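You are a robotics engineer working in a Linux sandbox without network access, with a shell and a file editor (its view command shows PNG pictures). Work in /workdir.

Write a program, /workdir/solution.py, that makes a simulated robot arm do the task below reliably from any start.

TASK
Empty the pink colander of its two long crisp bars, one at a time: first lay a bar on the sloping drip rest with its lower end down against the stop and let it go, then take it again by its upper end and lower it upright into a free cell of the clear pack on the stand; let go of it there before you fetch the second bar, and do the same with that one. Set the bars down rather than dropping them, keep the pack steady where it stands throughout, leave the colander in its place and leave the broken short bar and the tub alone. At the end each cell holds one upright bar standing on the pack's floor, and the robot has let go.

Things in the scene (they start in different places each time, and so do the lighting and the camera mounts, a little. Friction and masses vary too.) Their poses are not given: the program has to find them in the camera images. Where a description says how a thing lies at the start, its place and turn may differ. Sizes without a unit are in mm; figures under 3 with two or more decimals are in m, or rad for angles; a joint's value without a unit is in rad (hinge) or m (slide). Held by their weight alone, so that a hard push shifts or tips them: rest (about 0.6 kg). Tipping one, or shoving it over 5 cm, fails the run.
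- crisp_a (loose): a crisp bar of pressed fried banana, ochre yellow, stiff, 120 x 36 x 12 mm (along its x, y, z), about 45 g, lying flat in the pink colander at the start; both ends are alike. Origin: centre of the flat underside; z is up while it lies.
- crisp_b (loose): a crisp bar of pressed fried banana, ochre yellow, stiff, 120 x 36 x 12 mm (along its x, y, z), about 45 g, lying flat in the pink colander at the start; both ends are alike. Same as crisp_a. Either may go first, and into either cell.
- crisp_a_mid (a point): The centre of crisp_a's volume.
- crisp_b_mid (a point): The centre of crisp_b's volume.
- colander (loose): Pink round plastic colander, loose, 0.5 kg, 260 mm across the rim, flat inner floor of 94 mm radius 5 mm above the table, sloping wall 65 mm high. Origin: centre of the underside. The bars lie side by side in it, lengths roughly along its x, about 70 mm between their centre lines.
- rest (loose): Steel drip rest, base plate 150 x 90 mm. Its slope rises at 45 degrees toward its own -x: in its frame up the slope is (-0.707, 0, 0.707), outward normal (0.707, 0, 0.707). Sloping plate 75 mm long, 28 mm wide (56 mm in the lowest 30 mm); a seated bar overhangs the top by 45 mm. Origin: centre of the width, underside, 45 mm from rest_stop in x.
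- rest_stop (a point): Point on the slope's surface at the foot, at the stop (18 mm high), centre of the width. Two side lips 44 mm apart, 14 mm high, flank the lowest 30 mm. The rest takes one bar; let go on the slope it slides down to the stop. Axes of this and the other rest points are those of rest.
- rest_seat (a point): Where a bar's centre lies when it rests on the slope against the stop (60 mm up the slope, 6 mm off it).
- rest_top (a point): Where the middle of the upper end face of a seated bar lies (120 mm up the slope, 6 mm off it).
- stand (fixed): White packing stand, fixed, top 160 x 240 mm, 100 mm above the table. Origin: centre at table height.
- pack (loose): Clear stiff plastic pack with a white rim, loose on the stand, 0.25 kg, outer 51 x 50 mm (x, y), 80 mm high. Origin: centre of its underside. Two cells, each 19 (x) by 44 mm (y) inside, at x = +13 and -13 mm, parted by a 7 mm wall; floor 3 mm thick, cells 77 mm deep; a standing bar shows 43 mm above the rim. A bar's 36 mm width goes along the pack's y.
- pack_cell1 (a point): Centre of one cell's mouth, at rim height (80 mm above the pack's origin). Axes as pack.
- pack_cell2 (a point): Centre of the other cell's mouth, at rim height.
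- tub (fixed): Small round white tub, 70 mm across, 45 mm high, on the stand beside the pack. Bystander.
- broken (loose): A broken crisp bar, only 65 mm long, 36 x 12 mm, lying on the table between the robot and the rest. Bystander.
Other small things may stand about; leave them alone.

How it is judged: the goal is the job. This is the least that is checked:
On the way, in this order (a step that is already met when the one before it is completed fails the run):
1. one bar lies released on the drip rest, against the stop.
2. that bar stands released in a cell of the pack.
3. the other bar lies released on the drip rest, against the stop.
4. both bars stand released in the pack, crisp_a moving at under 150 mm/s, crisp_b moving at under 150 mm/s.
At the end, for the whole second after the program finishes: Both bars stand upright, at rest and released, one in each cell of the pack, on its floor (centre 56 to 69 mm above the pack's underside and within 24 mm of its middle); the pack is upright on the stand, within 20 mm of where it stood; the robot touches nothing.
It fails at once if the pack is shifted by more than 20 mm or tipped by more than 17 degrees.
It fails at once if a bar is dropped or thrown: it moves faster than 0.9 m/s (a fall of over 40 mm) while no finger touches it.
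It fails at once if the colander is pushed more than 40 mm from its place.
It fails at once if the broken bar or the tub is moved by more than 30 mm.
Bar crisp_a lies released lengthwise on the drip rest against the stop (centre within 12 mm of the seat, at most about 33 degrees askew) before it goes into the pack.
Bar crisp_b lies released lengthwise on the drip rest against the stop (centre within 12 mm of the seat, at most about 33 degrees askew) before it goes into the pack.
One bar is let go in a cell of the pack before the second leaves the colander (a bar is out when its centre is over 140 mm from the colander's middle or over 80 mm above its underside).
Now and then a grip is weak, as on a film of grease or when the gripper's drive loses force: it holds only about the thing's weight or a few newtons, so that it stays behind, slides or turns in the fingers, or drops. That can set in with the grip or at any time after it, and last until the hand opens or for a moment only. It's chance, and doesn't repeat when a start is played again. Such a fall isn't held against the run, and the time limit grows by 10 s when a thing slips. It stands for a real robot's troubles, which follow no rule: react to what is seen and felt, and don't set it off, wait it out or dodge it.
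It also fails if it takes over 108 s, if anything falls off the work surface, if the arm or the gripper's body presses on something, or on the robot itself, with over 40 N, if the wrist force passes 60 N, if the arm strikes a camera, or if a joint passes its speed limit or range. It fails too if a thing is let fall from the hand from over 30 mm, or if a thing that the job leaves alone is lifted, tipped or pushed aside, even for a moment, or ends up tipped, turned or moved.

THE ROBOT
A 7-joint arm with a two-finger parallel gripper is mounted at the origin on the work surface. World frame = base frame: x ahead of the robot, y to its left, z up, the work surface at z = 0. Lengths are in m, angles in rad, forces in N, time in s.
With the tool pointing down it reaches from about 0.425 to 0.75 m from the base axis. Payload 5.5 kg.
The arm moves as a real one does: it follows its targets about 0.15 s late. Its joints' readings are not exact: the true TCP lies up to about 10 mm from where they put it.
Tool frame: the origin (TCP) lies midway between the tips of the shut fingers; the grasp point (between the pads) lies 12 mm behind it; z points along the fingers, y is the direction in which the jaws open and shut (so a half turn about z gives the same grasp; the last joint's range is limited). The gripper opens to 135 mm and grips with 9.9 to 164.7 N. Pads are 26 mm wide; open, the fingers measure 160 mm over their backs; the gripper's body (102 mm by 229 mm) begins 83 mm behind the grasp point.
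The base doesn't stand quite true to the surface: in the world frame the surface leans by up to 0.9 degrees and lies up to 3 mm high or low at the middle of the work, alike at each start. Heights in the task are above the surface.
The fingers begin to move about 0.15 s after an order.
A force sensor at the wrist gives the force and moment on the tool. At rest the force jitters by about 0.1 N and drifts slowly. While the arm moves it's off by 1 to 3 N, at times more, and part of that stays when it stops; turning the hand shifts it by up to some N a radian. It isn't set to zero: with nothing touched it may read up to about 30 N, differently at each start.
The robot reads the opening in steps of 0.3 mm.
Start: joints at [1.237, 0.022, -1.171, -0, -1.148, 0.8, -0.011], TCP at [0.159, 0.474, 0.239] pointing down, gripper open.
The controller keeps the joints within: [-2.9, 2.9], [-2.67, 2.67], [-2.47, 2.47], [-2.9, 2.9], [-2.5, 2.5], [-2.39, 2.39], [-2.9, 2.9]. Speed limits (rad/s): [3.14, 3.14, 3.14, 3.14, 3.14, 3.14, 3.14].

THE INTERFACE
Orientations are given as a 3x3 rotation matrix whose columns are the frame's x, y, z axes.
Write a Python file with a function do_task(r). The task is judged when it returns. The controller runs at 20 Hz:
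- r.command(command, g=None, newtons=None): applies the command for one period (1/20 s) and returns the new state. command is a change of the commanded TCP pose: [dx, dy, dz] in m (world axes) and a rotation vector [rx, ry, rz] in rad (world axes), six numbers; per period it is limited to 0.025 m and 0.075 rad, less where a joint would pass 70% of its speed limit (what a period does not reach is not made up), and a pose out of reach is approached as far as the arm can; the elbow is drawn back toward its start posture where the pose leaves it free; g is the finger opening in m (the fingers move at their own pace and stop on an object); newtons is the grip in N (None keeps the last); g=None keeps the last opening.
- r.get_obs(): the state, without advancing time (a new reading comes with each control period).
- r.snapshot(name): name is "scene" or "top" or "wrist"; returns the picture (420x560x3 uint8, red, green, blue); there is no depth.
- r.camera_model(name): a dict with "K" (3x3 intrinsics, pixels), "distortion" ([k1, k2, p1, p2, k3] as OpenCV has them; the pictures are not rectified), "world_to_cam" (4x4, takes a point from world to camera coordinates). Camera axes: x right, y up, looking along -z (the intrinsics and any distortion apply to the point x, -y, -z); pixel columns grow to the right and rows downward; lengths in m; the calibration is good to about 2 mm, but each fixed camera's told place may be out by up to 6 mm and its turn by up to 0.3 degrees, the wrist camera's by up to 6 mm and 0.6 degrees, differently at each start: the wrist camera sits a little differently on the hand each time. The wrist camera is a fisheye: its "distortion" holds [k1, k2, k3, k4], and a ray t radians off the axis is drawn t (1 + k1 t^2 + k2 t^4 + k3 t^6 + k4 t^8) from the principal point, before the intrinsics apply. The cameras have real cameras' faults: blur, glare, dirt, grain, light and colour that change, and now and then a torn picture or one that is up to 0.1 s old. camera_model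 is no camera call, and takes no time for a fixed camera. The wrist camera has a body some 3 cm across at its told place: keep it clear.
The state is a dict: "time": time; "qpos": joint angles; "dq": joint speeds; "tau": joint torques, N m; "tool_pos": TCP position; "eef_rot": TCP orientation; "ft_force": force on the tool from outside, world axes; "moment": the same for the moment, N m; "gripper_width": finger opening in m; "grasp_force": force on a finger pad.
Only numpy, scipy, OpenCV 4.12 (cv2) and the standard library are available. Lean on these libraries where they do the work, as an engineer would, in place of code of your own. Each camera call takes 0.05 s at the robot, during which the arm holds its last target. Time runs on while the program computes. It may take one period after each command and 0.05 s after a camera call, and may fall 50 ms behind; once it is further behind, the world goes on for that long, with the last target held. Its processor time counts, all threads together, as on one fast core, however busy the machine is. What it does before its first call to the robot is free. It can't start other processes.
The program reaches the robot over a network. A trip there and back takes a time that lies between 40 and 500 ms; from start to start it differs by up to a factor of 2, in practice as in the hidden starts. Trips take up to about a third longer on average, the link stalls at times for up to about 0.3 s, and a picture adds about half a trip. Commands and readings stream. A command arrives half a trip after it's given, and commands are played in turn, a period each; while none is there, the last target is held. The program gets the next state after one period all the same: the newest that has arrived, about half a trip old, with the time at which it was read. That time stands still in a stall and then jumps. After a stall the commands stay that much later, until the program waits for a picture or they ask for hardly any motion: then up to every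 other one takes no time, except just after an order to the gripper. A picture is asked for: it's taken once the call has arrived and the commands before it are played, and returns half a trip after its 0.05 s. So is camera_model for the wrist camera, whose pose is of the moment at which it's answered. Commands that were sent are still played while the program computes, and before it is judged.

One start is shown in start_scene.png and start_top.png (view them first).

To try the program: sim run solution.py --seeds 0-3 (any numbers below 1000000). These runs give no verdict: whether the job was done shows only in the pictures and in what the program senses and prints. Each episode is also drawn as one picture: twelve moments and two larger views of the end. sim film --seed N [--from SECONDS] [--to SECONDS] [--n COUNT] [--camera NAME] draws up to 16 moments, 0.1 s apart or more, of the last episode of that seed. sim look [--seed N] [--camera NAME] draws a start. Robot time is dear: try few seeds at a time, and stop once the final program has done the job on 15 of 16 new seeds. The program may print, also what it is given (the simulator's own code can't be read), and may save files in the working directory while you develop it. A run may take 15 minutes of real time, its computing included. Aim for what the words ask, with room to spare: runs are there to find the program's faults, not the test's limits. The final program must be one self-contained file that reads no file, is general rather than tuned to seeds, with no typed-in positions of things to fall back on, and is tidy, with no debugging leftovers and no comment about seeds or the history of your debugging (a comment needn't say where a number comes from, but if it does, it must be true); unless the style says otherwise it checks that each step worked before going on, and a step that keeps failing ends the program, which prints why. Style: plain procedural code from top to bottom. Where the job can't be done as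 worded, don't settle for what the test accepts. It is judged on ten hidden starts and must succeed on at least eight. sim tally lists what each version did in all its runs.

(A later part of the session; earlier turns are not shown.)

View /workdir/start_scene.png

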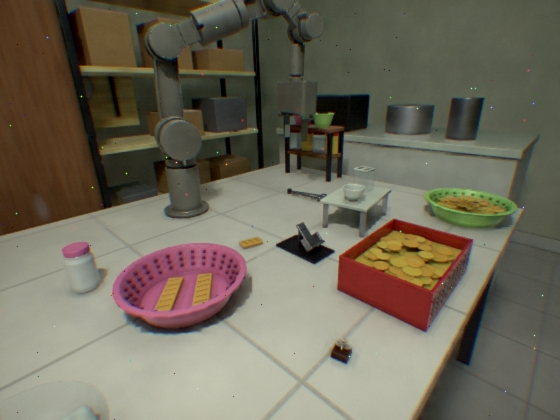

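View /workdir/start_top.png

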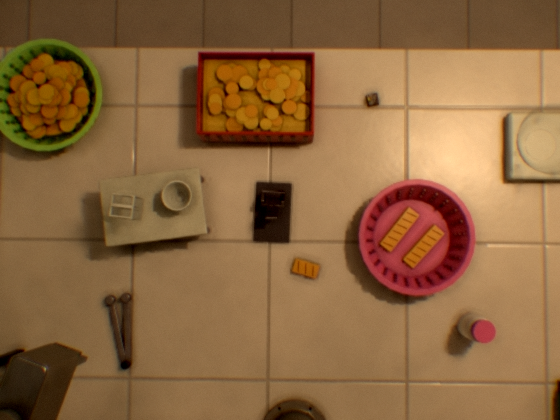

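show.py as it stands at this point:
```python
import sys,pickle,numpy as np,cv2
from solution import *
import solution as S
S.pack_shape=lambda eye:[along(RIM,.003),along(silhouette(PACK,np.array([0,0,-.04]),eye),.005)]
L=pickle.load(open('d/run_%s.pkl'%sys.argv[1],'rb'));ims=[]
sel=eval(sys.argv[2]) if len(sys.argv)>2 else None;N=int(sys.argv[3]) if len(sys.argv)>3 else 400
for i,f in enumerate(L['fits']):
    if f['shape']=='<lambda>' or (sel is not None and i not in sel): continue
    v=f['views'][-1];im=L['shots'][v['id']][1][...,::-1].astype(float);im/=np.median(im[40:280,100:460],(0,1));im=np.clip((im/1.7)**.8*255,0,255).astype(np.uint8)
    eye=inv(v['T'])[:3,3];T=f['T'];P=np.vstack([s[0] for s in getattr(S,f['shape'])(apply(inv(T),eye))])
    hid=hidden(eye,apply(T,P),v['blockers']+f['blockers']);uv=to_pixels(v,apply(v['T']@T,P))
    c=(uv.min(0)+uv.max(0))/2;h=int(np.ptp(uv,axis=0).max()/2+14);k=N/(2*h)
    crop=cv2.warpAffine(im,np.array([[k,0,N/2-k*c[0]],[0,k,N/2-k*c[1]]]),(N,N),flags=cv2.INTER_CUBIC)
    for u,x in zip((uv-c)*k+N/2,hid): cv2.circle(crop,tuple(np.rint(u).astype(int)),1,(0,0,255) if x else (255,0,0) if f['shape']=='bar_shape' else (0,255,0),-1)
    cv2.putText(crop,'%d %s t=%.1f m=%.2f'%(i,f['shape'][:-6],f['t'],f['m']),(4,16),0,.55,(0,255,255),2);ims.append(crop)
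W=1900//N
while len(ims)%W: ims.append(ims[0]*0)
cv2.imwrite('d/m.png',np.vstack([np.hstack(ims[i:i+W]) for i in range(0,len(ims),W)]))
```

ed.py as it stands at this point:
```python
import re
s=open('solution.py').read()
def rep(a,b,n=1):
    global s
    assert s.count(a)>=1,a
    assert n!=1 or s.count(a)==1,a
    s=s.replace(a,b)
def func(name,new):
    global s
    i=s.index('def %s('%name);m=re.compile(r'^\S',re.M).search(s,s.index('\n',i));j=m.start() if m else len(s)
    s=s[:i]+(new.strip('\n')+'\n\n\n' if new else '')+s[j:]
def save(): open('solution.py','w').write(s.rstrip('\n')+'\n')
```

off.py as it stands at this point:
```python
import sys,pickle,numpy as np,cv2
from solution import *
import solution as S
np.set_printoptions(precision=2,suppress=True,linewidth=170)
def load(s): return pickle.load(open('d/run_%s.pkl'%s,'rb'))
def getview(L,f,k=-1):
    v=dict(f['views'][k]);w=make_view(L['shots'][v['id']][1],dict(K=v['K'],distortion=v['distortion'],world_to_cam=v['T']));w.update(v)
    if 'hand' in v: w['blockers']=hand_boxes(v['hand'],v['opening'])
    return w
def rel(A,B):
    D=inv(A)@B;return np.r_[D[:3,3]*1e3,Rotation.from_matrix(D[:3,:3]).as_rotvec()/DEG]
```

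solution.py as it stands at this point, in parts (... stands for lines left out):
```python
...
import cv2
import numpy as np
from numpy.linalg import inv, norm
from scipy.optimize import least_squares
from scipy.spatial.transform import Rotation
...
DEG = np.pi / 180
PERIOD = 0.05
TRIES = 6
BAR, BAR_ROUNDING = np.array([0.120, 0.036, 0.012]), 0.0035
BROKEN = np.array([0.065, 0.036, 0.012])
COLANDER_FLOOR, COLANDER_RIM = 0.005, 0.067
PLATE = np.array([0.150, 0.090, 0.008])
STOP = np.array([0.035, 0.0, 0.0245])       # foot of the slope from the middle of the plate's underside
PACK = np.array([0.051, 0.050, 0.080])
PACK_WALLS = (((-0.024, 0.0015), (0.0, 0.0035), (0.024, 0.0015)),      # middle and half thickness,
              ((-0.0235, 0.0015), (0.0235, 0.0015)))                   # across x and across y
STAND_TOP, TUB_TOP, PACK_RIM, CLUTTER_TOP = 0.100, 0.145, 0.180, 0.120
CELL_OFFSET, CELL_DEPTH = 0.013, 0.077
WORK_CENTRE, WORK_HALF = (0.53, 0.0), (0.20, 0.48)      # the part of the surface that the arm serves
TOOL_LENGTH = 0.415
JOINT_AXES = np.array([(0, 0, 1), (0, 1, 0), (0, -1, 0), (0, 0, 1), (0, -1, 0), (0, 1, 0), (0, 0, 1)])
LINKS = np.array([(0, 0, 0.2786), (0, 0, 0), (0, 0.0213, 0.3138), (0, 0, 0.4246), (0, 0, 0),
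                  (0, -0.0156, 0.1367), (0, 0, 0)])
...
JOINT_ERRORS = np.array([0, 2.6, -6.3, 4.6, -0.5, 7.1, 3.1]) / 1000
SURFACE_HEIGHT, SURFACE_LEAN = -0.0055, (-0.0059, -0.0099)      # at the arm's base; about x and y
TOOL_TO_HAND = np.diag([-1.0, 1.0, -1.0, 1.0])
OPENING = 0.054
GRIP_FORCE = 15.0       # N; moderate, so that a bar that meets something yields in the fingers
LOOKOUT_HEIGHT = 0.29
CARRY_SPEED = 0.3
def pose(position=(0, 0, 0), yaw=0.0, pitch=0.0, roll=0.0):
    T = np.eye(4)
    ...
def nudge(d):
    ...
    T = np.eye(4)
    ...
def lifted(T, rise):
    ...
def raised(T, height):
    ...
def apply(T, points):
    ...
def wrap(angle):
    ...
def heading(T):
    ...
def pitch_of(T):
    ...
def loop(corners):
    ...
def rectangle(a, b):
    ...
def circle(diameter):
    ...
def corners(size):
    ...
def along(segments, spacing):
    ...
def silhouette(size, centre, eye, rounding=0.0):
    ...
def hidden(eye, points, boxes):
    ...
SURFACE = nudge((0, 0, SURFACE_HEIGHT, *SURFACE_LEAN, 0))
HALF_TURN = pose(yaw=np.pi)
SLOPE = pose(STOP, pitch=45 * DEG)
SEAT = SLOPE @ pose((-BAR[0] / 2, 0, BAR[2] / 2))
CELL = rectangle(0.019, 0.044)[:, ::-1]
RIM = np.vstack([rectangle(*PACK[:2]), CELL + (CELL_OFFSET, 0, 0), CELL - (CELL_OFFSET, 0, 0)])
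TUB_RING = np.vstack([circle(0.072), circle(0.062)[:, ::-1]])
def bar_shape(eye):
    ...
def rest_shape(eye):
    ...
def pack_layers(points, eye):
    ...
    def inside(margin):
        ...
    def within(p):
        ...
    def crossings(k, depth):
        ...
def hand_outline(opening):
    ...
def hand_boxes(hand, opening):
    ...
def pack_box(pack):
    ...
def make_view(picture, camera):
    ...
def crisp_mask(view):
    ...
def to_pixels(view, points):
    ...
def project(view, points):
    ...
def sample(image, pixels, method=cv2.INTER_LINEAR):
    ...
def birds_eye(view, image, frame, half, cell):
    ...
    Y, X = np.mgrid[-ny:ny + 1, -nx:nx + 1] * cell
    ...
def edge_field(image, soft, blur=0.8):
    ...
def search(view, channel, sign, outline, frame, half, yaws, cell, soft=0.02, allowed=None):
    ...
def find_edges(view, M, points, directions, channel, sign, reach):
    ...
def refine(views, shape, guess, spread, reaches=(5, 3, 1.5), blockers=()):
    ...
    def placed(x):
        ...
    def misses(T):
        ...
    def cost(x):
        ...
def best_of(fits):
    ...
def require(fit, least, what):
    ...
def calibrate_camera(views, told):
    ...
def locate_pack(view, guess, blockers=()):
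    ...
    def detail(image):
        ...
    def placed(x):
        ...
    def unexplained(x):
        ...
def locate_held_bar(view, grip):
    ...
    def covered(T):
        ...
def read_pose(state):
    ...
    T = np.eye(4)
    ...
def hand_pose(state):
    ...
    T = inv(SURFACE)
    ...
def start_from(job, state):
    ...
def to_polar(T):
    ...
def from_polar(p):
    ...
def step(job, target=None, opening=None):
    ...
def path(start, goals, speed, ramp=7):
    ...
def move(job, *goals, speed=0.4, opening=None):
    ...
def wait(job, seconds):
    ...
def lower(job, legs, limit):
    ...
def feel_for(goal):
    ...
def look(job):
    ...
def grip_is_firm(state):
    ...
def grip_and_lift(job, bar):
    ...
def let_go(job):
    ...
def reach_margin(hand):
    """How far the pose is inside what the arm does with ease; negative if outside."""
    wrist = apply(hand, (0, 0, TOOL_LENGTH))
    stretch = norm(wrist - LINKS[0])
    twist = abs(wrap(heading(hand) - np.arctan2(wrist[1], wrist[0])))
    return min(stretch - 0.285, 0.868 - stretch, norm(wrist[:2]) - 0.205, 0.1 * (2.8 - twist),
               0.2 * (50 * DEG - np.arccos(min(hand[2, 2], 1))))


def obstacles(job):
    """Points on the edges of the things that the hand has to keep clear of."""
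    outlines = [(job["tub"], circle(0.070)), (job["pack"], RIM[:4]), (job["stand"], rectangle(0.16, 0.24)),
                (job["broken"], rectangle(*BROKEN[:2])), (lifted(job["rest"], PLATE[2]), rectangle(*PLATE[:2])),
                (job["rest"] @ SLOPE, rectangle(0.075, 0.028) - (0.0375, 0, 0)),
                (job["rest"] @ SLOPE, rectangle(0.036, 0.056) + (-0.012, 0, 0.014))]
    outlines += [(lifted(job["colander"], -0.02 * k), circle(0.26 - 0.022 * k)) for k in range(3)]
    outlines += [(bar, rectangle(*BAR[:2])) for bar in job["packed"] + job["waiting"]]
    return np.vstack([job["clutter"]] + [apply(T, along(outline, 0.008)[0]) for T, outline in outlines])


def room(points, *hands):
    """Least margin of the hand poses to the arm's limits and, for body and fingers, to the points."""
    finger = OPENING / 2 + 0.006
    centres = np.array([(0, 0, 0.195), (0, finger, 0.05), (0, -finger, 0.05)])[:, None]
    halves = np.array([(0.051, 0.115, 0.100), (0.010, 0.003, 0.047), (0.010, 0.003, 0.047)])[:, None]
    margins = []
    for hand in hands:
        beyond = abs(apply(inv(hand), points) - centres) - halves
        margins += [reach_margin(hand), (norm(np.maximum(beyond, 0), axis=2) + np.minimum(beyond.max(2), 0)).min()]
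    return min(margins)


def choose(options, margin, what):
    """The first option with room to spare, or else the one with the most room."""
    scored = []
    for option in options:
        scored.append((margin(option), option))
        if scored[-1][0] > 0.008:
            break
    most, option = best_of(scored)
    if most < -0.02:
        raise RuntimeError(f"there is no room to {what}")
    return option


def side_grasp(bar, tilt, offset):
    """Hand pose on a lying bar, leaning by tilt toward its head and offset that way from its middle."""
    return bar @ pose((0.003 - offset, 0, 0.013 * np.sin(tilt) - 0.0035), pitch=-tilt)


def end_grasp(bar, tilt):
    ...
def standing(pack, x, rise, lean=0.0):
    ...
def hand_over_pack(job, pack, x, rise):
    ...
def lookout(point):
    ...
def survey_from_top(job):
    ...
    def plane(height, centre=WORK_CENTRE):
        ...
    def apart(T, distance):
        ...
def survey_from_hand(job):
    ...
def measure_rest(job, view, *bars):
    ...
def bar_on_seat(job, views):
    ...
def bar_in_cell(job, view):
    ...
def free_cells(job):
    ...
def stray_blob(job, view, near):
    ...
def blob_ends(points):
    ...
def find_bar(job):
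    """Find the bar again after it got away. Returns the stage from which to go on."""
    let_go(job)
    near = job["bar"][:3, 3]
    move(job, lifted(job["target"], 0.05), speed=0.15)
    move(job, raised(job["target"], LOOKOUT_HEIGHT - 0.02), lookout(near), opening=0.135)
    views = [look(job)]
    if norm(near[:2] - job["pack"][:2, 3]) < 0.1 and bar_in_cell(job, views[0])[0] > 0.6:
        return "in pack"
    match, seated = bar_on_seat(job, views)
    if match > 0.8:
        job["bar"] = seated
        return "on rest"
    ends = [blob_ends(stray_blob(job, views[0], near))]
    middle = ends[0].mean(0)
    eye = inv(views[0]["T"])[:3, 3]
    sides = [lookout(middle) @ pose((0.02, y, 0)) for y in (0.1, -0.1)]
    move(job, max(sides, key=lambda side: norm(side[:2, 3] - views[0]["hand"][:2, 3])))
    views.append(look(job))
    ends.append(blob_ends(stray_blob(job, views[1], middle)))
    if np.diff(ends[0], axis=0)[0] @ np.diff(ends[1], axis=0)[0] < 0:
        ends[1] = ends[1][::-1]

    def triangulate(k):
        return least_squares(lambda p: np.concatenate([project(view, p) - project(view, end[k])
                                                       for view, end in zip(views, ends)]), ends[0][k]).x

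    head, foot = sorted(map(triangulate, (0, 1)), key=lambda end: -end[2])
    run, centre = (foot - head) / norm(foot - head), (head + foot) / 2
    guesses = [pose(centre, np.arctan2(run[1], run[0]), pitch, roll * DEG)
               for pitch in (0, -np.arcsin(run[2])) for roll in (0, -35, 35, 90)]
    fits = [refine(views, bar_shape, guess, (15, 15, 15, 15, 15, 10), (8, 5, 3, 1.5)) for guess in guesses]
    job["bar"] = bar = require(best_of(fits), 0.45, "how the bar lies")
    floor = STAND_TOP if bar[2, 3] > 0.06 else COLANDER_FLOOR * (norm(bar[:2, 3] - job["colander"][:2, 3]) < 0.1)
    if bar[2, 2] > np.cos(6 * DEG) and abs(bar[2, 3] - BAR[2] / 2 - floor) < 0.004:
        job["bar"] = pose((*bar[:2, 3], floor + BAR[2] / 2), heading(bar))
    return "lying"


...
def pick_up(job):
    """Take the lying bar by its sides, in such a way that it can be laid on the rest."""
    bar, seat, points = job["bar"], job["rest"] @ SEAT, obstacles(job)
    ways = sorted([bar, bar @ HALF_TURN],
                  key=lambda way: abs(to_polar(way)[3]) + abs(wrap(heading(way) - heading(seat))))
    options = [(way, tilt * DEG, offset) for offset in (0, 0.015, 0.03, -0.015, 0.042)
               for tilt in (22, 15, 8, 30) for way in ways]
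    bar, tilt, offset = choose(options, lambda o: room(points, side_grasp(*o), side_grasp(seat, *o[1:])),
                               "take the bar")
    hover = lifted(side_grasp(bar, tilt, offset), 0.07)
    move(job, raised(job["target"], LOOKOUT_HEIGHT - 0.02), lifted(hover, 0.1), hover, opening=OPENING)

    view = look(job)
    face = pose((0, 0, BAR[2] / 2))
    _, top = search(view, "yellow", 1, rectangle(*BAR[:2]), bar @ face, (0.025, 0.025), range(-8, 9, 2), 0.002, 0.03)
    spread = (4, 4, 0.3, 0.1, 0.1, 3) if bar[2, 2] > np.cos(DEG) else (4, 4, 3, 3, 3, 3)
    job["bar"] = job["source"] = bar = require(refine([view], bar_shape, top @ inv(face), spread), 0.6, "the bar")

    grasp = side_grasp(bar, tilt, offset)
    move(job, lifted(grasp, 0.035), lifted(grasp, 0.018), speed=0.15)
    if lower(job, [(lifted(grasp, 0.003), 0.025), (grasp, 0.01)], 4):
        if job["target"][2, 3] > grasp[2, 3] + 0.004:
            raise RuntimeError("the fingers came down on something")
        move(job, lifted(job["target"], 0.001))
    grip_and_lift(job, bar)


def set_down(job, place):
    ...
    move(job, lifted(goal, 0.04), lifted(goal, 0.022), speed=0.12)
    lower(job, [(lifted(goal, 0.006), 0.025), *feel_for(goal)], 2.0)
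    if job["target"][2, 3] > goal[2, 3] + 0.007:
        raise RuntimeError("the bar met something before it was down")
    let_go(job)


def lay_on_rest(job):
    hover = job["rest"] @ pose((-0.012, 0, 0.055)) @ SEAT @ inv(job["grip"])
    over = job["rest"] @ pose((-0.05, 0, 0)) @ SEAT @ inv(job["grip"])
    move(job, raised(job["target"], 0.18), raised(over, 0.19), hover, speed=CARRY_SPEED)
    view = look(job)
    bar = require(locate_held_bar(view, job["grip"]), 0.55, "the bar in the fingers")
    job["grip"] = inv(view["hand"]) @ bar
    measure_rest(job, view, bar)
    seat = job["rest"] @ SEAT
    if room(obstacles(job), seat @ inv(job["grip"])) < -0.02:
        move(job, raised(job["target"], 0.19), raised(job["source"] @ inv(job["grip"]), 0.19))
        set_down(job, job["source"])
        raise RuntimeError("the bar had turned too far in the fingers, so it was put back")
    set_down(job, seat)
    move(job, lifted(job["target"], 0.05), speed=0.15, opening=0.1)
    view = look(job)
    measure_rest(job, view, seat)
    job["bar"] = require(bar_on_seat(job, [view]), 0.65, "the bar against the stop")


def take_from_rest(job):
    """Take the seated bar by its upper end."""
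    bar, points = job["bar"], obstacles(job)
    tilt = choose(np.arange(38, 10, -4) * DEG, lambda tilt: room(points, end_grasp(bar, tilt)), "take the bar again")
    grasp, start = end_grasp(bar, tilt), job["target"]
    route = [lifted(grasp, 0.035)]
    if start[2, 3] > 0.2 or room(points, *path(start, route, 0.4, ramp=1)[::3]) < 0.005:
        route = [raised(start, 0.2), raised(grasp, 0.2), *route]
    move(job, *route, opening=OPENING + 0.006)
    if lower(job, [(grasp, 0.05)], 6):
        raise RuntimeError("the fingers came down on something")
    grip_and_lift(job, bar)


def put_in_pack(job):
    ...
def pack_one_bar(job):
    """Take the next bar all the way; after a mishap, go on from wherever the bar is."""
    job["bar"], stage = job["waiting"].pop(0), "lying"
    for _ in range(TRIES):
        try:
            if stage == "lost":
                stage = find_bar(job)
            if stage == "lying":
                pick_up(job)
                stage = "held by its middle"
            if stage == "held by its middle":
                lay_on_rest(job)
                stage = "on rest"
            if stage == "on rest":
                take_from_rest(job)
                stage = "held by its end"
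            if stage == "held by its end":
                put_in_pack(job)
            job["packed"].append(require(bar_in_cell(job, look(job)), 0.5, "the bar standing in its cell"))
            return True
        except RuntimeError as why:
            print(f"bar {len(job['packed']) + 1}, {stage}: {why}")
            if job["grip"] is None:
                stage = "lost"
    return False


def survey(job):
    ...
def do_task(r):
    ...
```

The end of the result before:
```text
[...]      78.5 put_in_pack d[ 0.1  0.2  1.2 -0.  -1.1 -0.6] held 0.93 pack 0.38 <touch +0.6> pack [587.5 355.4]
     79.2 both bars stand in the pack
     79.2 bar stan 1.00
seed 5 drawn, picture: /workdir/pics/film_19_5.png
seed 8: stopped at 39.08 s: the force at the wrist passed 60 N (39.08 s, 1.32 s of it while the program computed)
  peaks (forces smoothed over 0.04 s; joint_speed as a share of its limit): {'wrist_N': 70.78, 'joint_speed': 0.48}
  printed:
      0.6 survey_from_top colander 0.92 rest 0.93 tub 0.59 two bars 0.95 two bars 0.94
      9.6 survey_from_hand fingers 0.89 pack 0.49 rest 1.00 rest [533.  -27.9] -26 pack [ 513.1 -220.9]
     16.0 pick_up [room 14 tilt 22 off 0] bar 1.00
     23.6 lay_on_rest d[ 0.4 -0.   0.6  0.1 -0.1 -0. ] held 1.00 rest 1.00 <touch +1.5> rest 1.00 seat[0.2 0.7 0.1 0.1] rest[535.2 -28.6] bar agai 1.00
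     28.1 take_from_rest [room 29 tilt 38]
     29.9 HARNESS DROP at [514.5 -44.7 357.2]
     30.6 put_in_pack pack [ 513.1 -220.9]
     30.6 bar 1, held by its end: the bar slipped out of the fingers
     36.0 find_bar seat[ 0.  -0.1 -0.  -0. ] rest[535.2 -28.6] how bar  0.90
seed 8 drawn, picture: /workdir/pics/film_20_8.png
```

```bash
cd /workdir; sim film --seed 8 --from 29.8 --to 39.1 --n 12 --camera scene; ls d/run_8.pkl && python3 show.py 8 "[i for i,f in enumerate(L['fits']) if f['t']>30]" 380;  python3 show.py 5 "[i for i,f in enumerate(L['fits']) if 16<f['t']<32 or f['shape']=='pack_shape']" 310
```

View /workdir/pics/film_20_8.png

View /workdir/d/m.png

```text
picture: /workdir/pics/part_1_8.png
d/run_8.pkl
```

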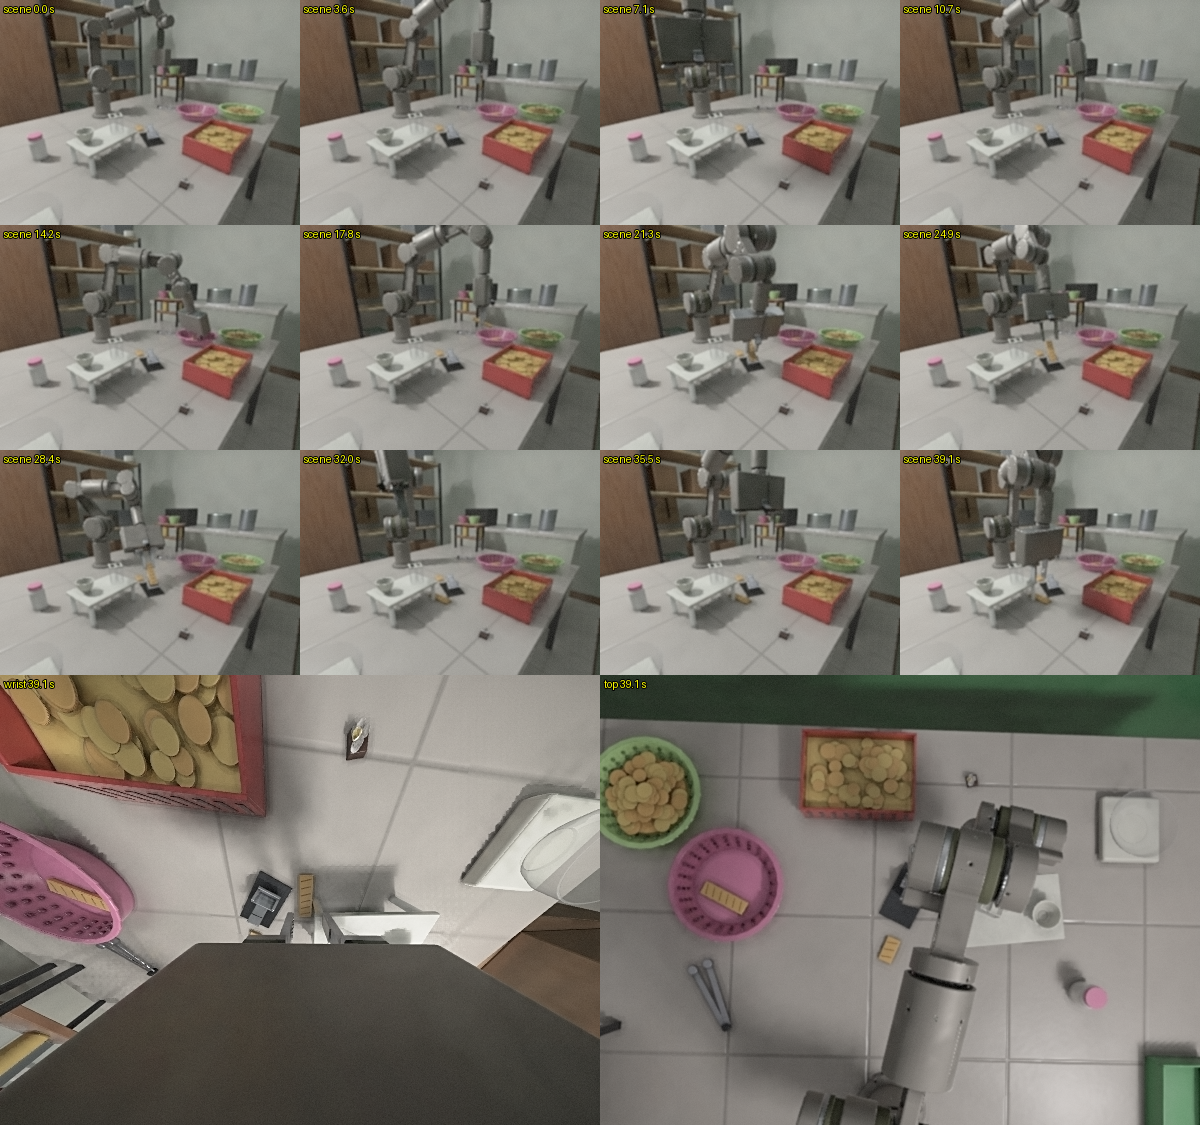

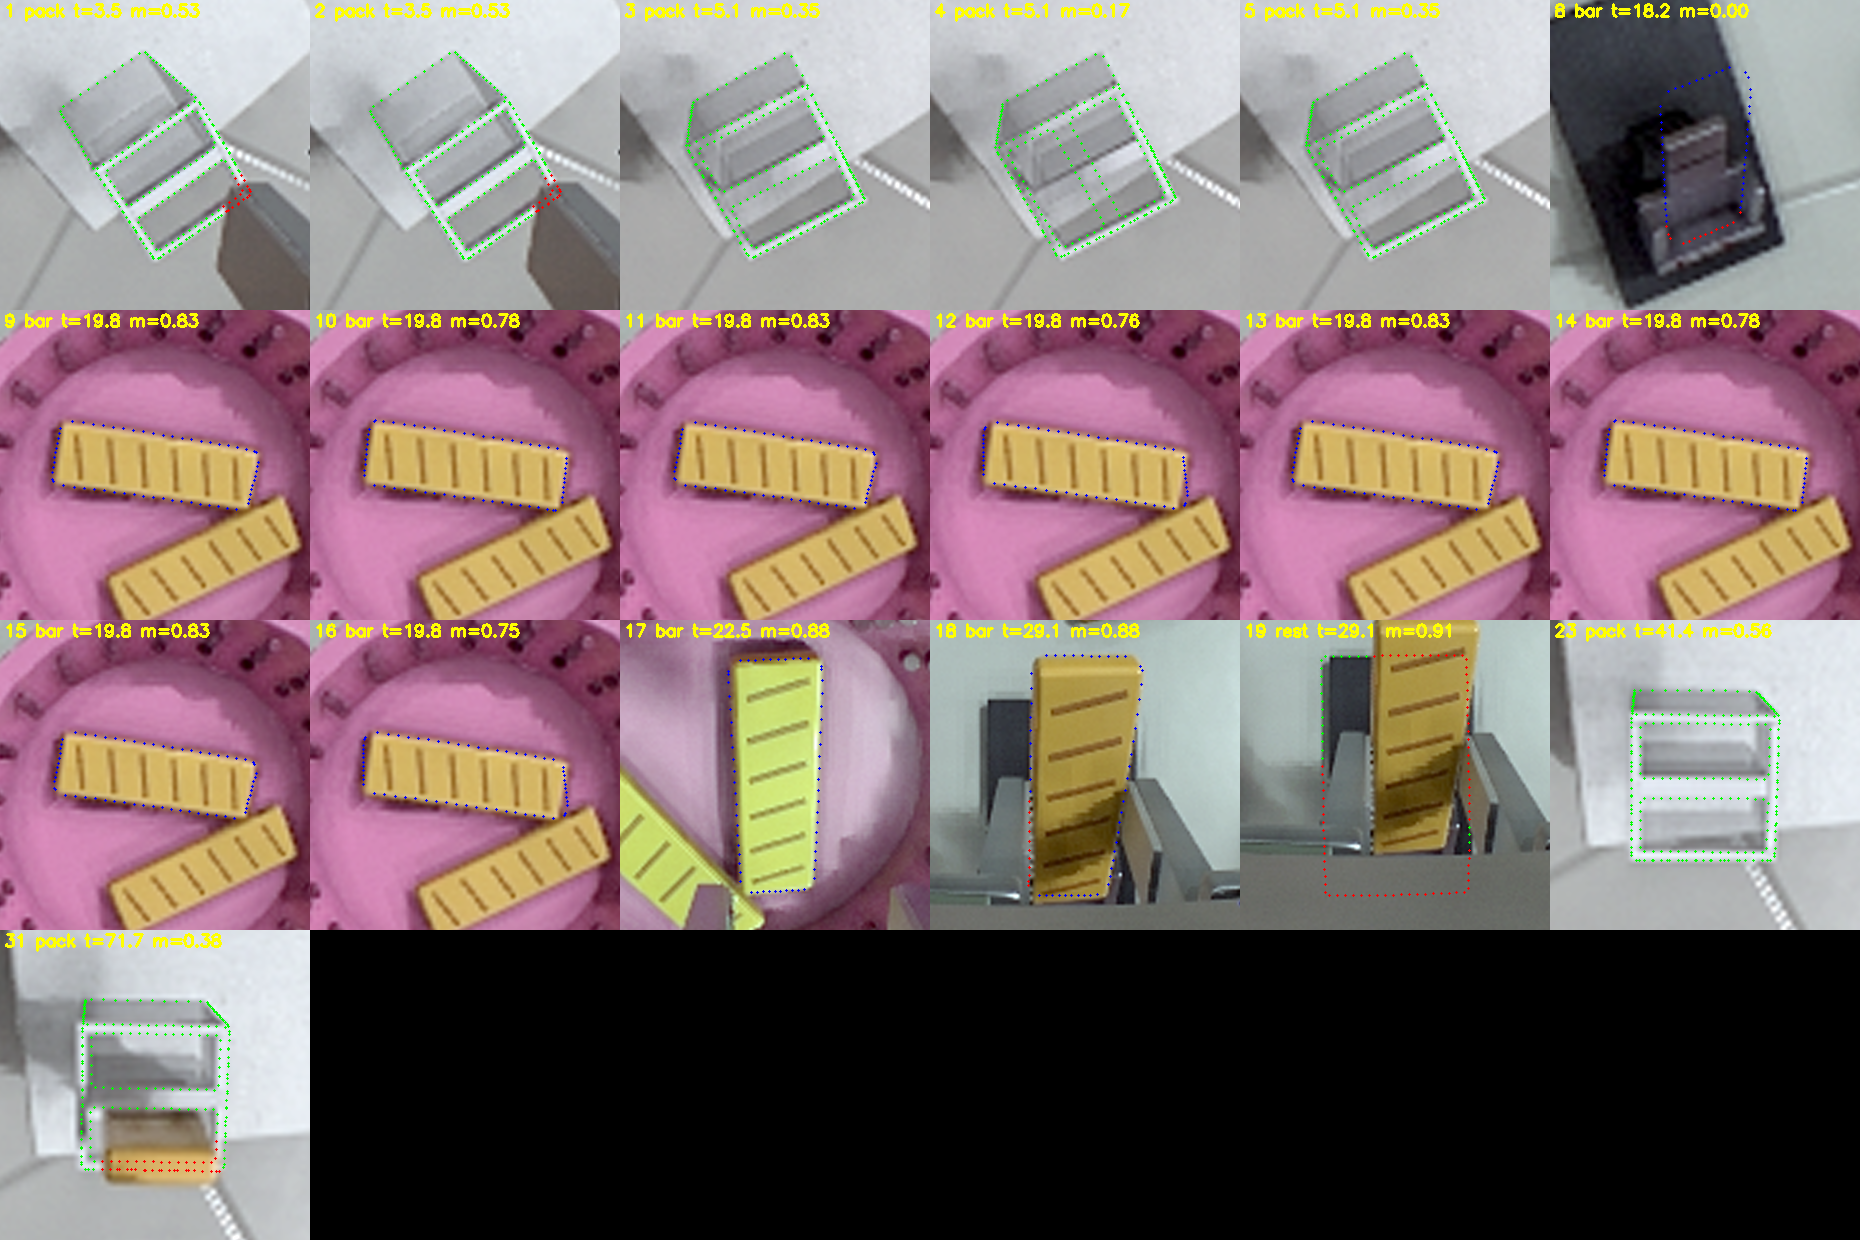

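```bash
cd /workdir; python3 - <<'E'
from ed import *
func('obstacles','''
def obstacles(job):
    """Points on the things that the hand has to keep clear of."""
    outlines = [(job["tub"], circle(0.070)), (job["pack"], RIM[:4]), (job["stand"], rectangle(0.164, 0.244)),
                (job["broken"], rectangle(*BROKEN[:2])), (lifted(job["rest"], PLATE[2] / 2), rectangle(*PLATE[:2])),
                (job["rest"] @ SLOPE, rectangle(0.075, 0.028) - (0.0375, 0, 0)),
                (job["rest"] @ SLOPE, rectangle(0.036, 0.056) + (-0.012, 0, 0.014))]
    outlines += [(lifted(job["stand"], -0.008), rectangle(0.15 - inset, 0.23 - inset)) for inset in (0, 0.03, 0.06, 0.09)]
    outlines += [(lifted(job["colander"], -0.02 * k), circle(0.26 - 0.022 * k)) for k in range(3)]
    outlines += [(bar, rectangle(*BAR[:2])) for bar in job["packed"] + job["waiting"]]
    return np.vstack([job["clutter"]] + [apply(T, along(outline, 0.01)[0]) for T, outline in outlines])
''')
func('room','''
def room(points, *hands):
    """Least margin of the hand poses to the arm's limits and to the points.

    A pose that clears the gripper's parts but not its whole envelope counts as only just clear.
    """
    finger = OPENING / 2 + 0.007
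    boxes = np.array([[(0, 0, 0.195), (0.051, 0.115, 0.100)],               # envelope of the body
                      [(0, 0, 0.204), (0.035, 0.111, 0.096)],               # body
                      [(0, 0, 0.125), (0.031, finger + 0.04, 0.030)],       # slides
                      [(0.035, 0, 0.125), (0.016, 0.025, 0.030)],           # boss on the far side
                      [(-0.085, -0.017, 0.195), (0.035, 0.02, 0.02)],       # camera
                      [(0, finger, 0.05), (0.012, 0.006, 0.047)],
                      [(0, -finger, 0.05), (0.012, 0.006, 0.047)]])[:, :, None]
    margins = []
    for hand in hands:
        local = apply(inv(hand), points)
        beyond = abs(local[(abs(local[:, :2]) < 0.14).all(1)] - boxes[:, 0]) - boxes[:, 1]
        gaps = (norm(np.maximum(beyond, 0), axis=2) + np.minimum(beyond.max(2), 0)).min(1, initial=0.1)
        margins += [reach_margin(hand), max(gaps[0], 0.002), gaps[1:].min()]
    return min(margins)


def descent(hand):
    return [lifted(hand, rise) for rise in (0, 0.03, 0.06)]
''')
rep("    if most < -0.02:\n","    if most < -0.001:\n")
rep("0.868 - stretch","0.872 - stretch")
rep("scored[-1][0] > 0.008","scored[-1][0] > 0.01")
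rep('''    options = [(way, tilt * DEG, offset) for offset in (0, 0.015, 0.03, -0.015, 0.042)
               for tilt in (22, 15, 8, 30) for way in ways]
    bar, tilt, offset = choose(options, lambda o: room(points, side_grasp(*o), side_grasp(seat, *o[1:])),
                               "take the bar")
''','''    options = [(way, tilt * DEG, offset) for tilts in ((22, 15, 30), (8, 40, 0))
               for offset in (0, 0.015, 0.03, -0.015, 0.045, -0.04) for tilt in tilts for way in ways]

    def margin(option):
        return min(room(points, *descent(side_grasp(*option))), max(room(points, side_grasp(seat, *option[1:])), 0))

    bar, tilt, offset = choose(options, margin, "take the bar")
''')
rep('''job["bar"] = job["source"] = bar = require''','''job["bar"] = bar = require''')
func('lay_on_rest','''
def fits_rest(job):
    return room(obstacles(job), job["rest"] @ SEAT @ inv(job["grip"])) > -0.001


def put_back(job):
    """Lay the held bar in its old place in the colander, from where it can be taken in a better way."""
    points = obstacles(job)
    place = choose([job["home"], job["home"] @ HALF_TURN], lambda way: room(points, way @ inv(job["grip"])),
                   "put the bar back")
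    move(job, raised(job["target"], LOOKOUT_HEIGHT), raised(place @ inv(job["grip"]), 0.2), speed=CARRY_SPEED)
    set_down(job, place)


def lay_on_rest(job):
    """Lay the bar on the slope against the stop. Returns False if it is held in a way that won't do."""
    if not fits_rest(job):
        return False
    over, hover = (job["rest"] @ pose(offset) @ SEAT @ inv(job["grip"]) for offset in ((-0.05, 0, 0), (-0.015, 0, 0.055)))
    route = [raised(job["target"], 0.18), raised(over, 0.19)]
    if room(obstacles(job), *path(job["target"], route, 1.0, ramp=1)[2:]) < 0.01 or near_stand(job):
        route = [raised(T, LOOKOUT_HEIGHT) for T in route]
    move(job, *route, hover, speed=CARRY_SPEED)

    view = look(job)
    bar = require(locate_held_bar(view, job["grip"]), 0.55, "the bar in the fingers")
    job["grip"] = inv(view["hand"]) @ bar
    measure_rest(job, view, bar)
    if not fits_rest(job):
        return False
    set_down(job, job["rest"] @ SEAT)

    move(job, job["rest"] @ pose((-0.01, 0, 0.05)) @ inv(job["rest"]) @ job["target"], speed=0.15, opening=0.08)
    view = look(job)
    measure_rest(job, view, job["bar"])
    job["bar"] = require(bar_on_seat(job, [view]), 0.65, "the bar against the stop")
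    return True
''')
rep('''    if room(obstacles(job), *path(job["target"], route, 1.0, ramp=1)[2:]) < 0.01 or near_stand(job):
        route = [raised(T, LOOKOUT_HEIGHT) for T in route]
''','''    if norm(job["target"][:2, 3] - job["colander"][:2, 3]) > 0.13:
        route = [raised(T, LOOKOUT_HEIGHT) for T in route]
''')
rep('''raised(over, 0.19)]''','''raised(over, 0.19)]''')
rep('''    job["bar"], stage = job["waiting"].pop(0), "lying"
''','''    job["bar"] = job["home"] = job["waiting"].pop(0)
    stage = "lying"
''')
rep('''                lay_on_rest(job)
                stage = "on rest"
''','''                if not lay_on_rest(job):
                    put_back(job)
                    stage = "lying"
                    continue
                stage = "on rest"
''')
rep('''    move(job, raised(job["target"], LOOKOUT_HEIGHT - 0.02), lifted(hover, 0.1), hover, opening=OPENING)
''','''    route = [raised(job["target"], LOOKOUT_HEIGHT - 0.02), lifted(hover, 0.1)]
    if room(points, *path(route[0], route[1:], 1.0, ramp=1)) < 0.02:
        route[1] = raised(hover, LOOKOUT_HEIGHT - 0.02)
    move(job, *route, hover, opening=OPENING)
''')
rep("lambda tilt: room(points, end_grasp(bar, tilt))","lambda tilt: room(points, end_grasp(bar, tilt))")
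save()
E
cat > t10.py <<'E'
from off import *
import time
L=load(8);job=L['job'];job['bar']=[f for f in L['fits'] if f['t']>30 and f['by']!='pack' and f['m']>.89][0]['T'] if 'bar' not in job else job['bar']
print('bar in stand',rel(job['stand'],job['bar']),'pack',rel(job['stand'],job['pack'])[:2],'in rest',rel(job['rest'],job['bar']))
pts=obstacles(job);bar=job['bar'];seat=job['rest']@SEAT;print(len(pts));t=time.time()
for way in(bar,bar@HALF_TURN):
    print(np.array([[room(pts,*descent(side_grasp(way,t*DEG,o)))*1e3 for o in(-.04,-.015,0,.015,.03,.045)] for t in(0,8,15,22,30,40)]))
print(time.time()-t)
print(np.array([[room(pts,side_grasp(seat,t*DEG,o))*1e3 for o in(-.04,-.015,0,.015,.03,.045)] for t in(0,8,15,22,30,40)]))
f=[f for f in L['fits'] if f['t']>30][-1];v=getview(L,f,0);im=L['shots'][v['id']][1][...,::-1].copy();im=cv2.resize(im,None,fx=3,fy=3,interpolation=cv2.INTER_CUBIC)
for u in project(v,pts)*3+1: cv2.circle(im,tuple(u.astype(int)),1,(0,255,0),-1)
cv2.imwrite('d/m.png',im[:950])
E
python3 t10.py
```

View /workdir/d/m.png

```text
bar in stand [ 73.45 137.78 -94.     0.     0.   179.99] pack [16.45 59.31] in rest [  73.1   -85.71    6.      0.      0.   -148.87]
812
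[[-32.88 -27.63 -12.63  -3.03  -2.88  -3.63]
 [-32.18  -7.43  -4.24  -4.92  -5.57  -6.2 ]
 [-14.72  -5.77  -6.39  -6.98  -7.55  -8.1 ]
 [-10.2   -7.66  -8.21  -8.73  -9.23  -9.71]
 [ -9.59  -9.45  -9.93 -10.38 -10.82 -11.24]
 [-10.51 -11.22 -11.63 -12.03 -12.41 -12.78]]
[[  2.    -2.55  -6.63 -21.63 -34.58 -31.88]
 [ -5.13 -16.5  -31.36 -34.58 -32.74 -34.66]
 [-14.03 -33.8  -34.37 -31.76 -34.31 -33.55]
 [-34.38 -32.94 -34.39 -34.99 -34.3  -24.79]
 [-33.48 -34.49 -34.38 -26.74 -18.94 -17.47]
 [-34.53 -34.4  -31.39 -23.53 -25.24 -23.15]]
0.044695377349853516
[[-0.    2.    2.    8.56 15.76 17.45]
 [-0.    4.83 13.06 15.88 17.42 25.88]
 [-0.    4.97 15.13 16.7  19.27 27.41]
 [-0.    5.12 15.14 17.48 21.34 29.19]
 [-0.    6.66 15.14 18.21 23.71 31.4 ]
 [ 0.    9.53 15.18 18.7  26.11 34.26]]
```

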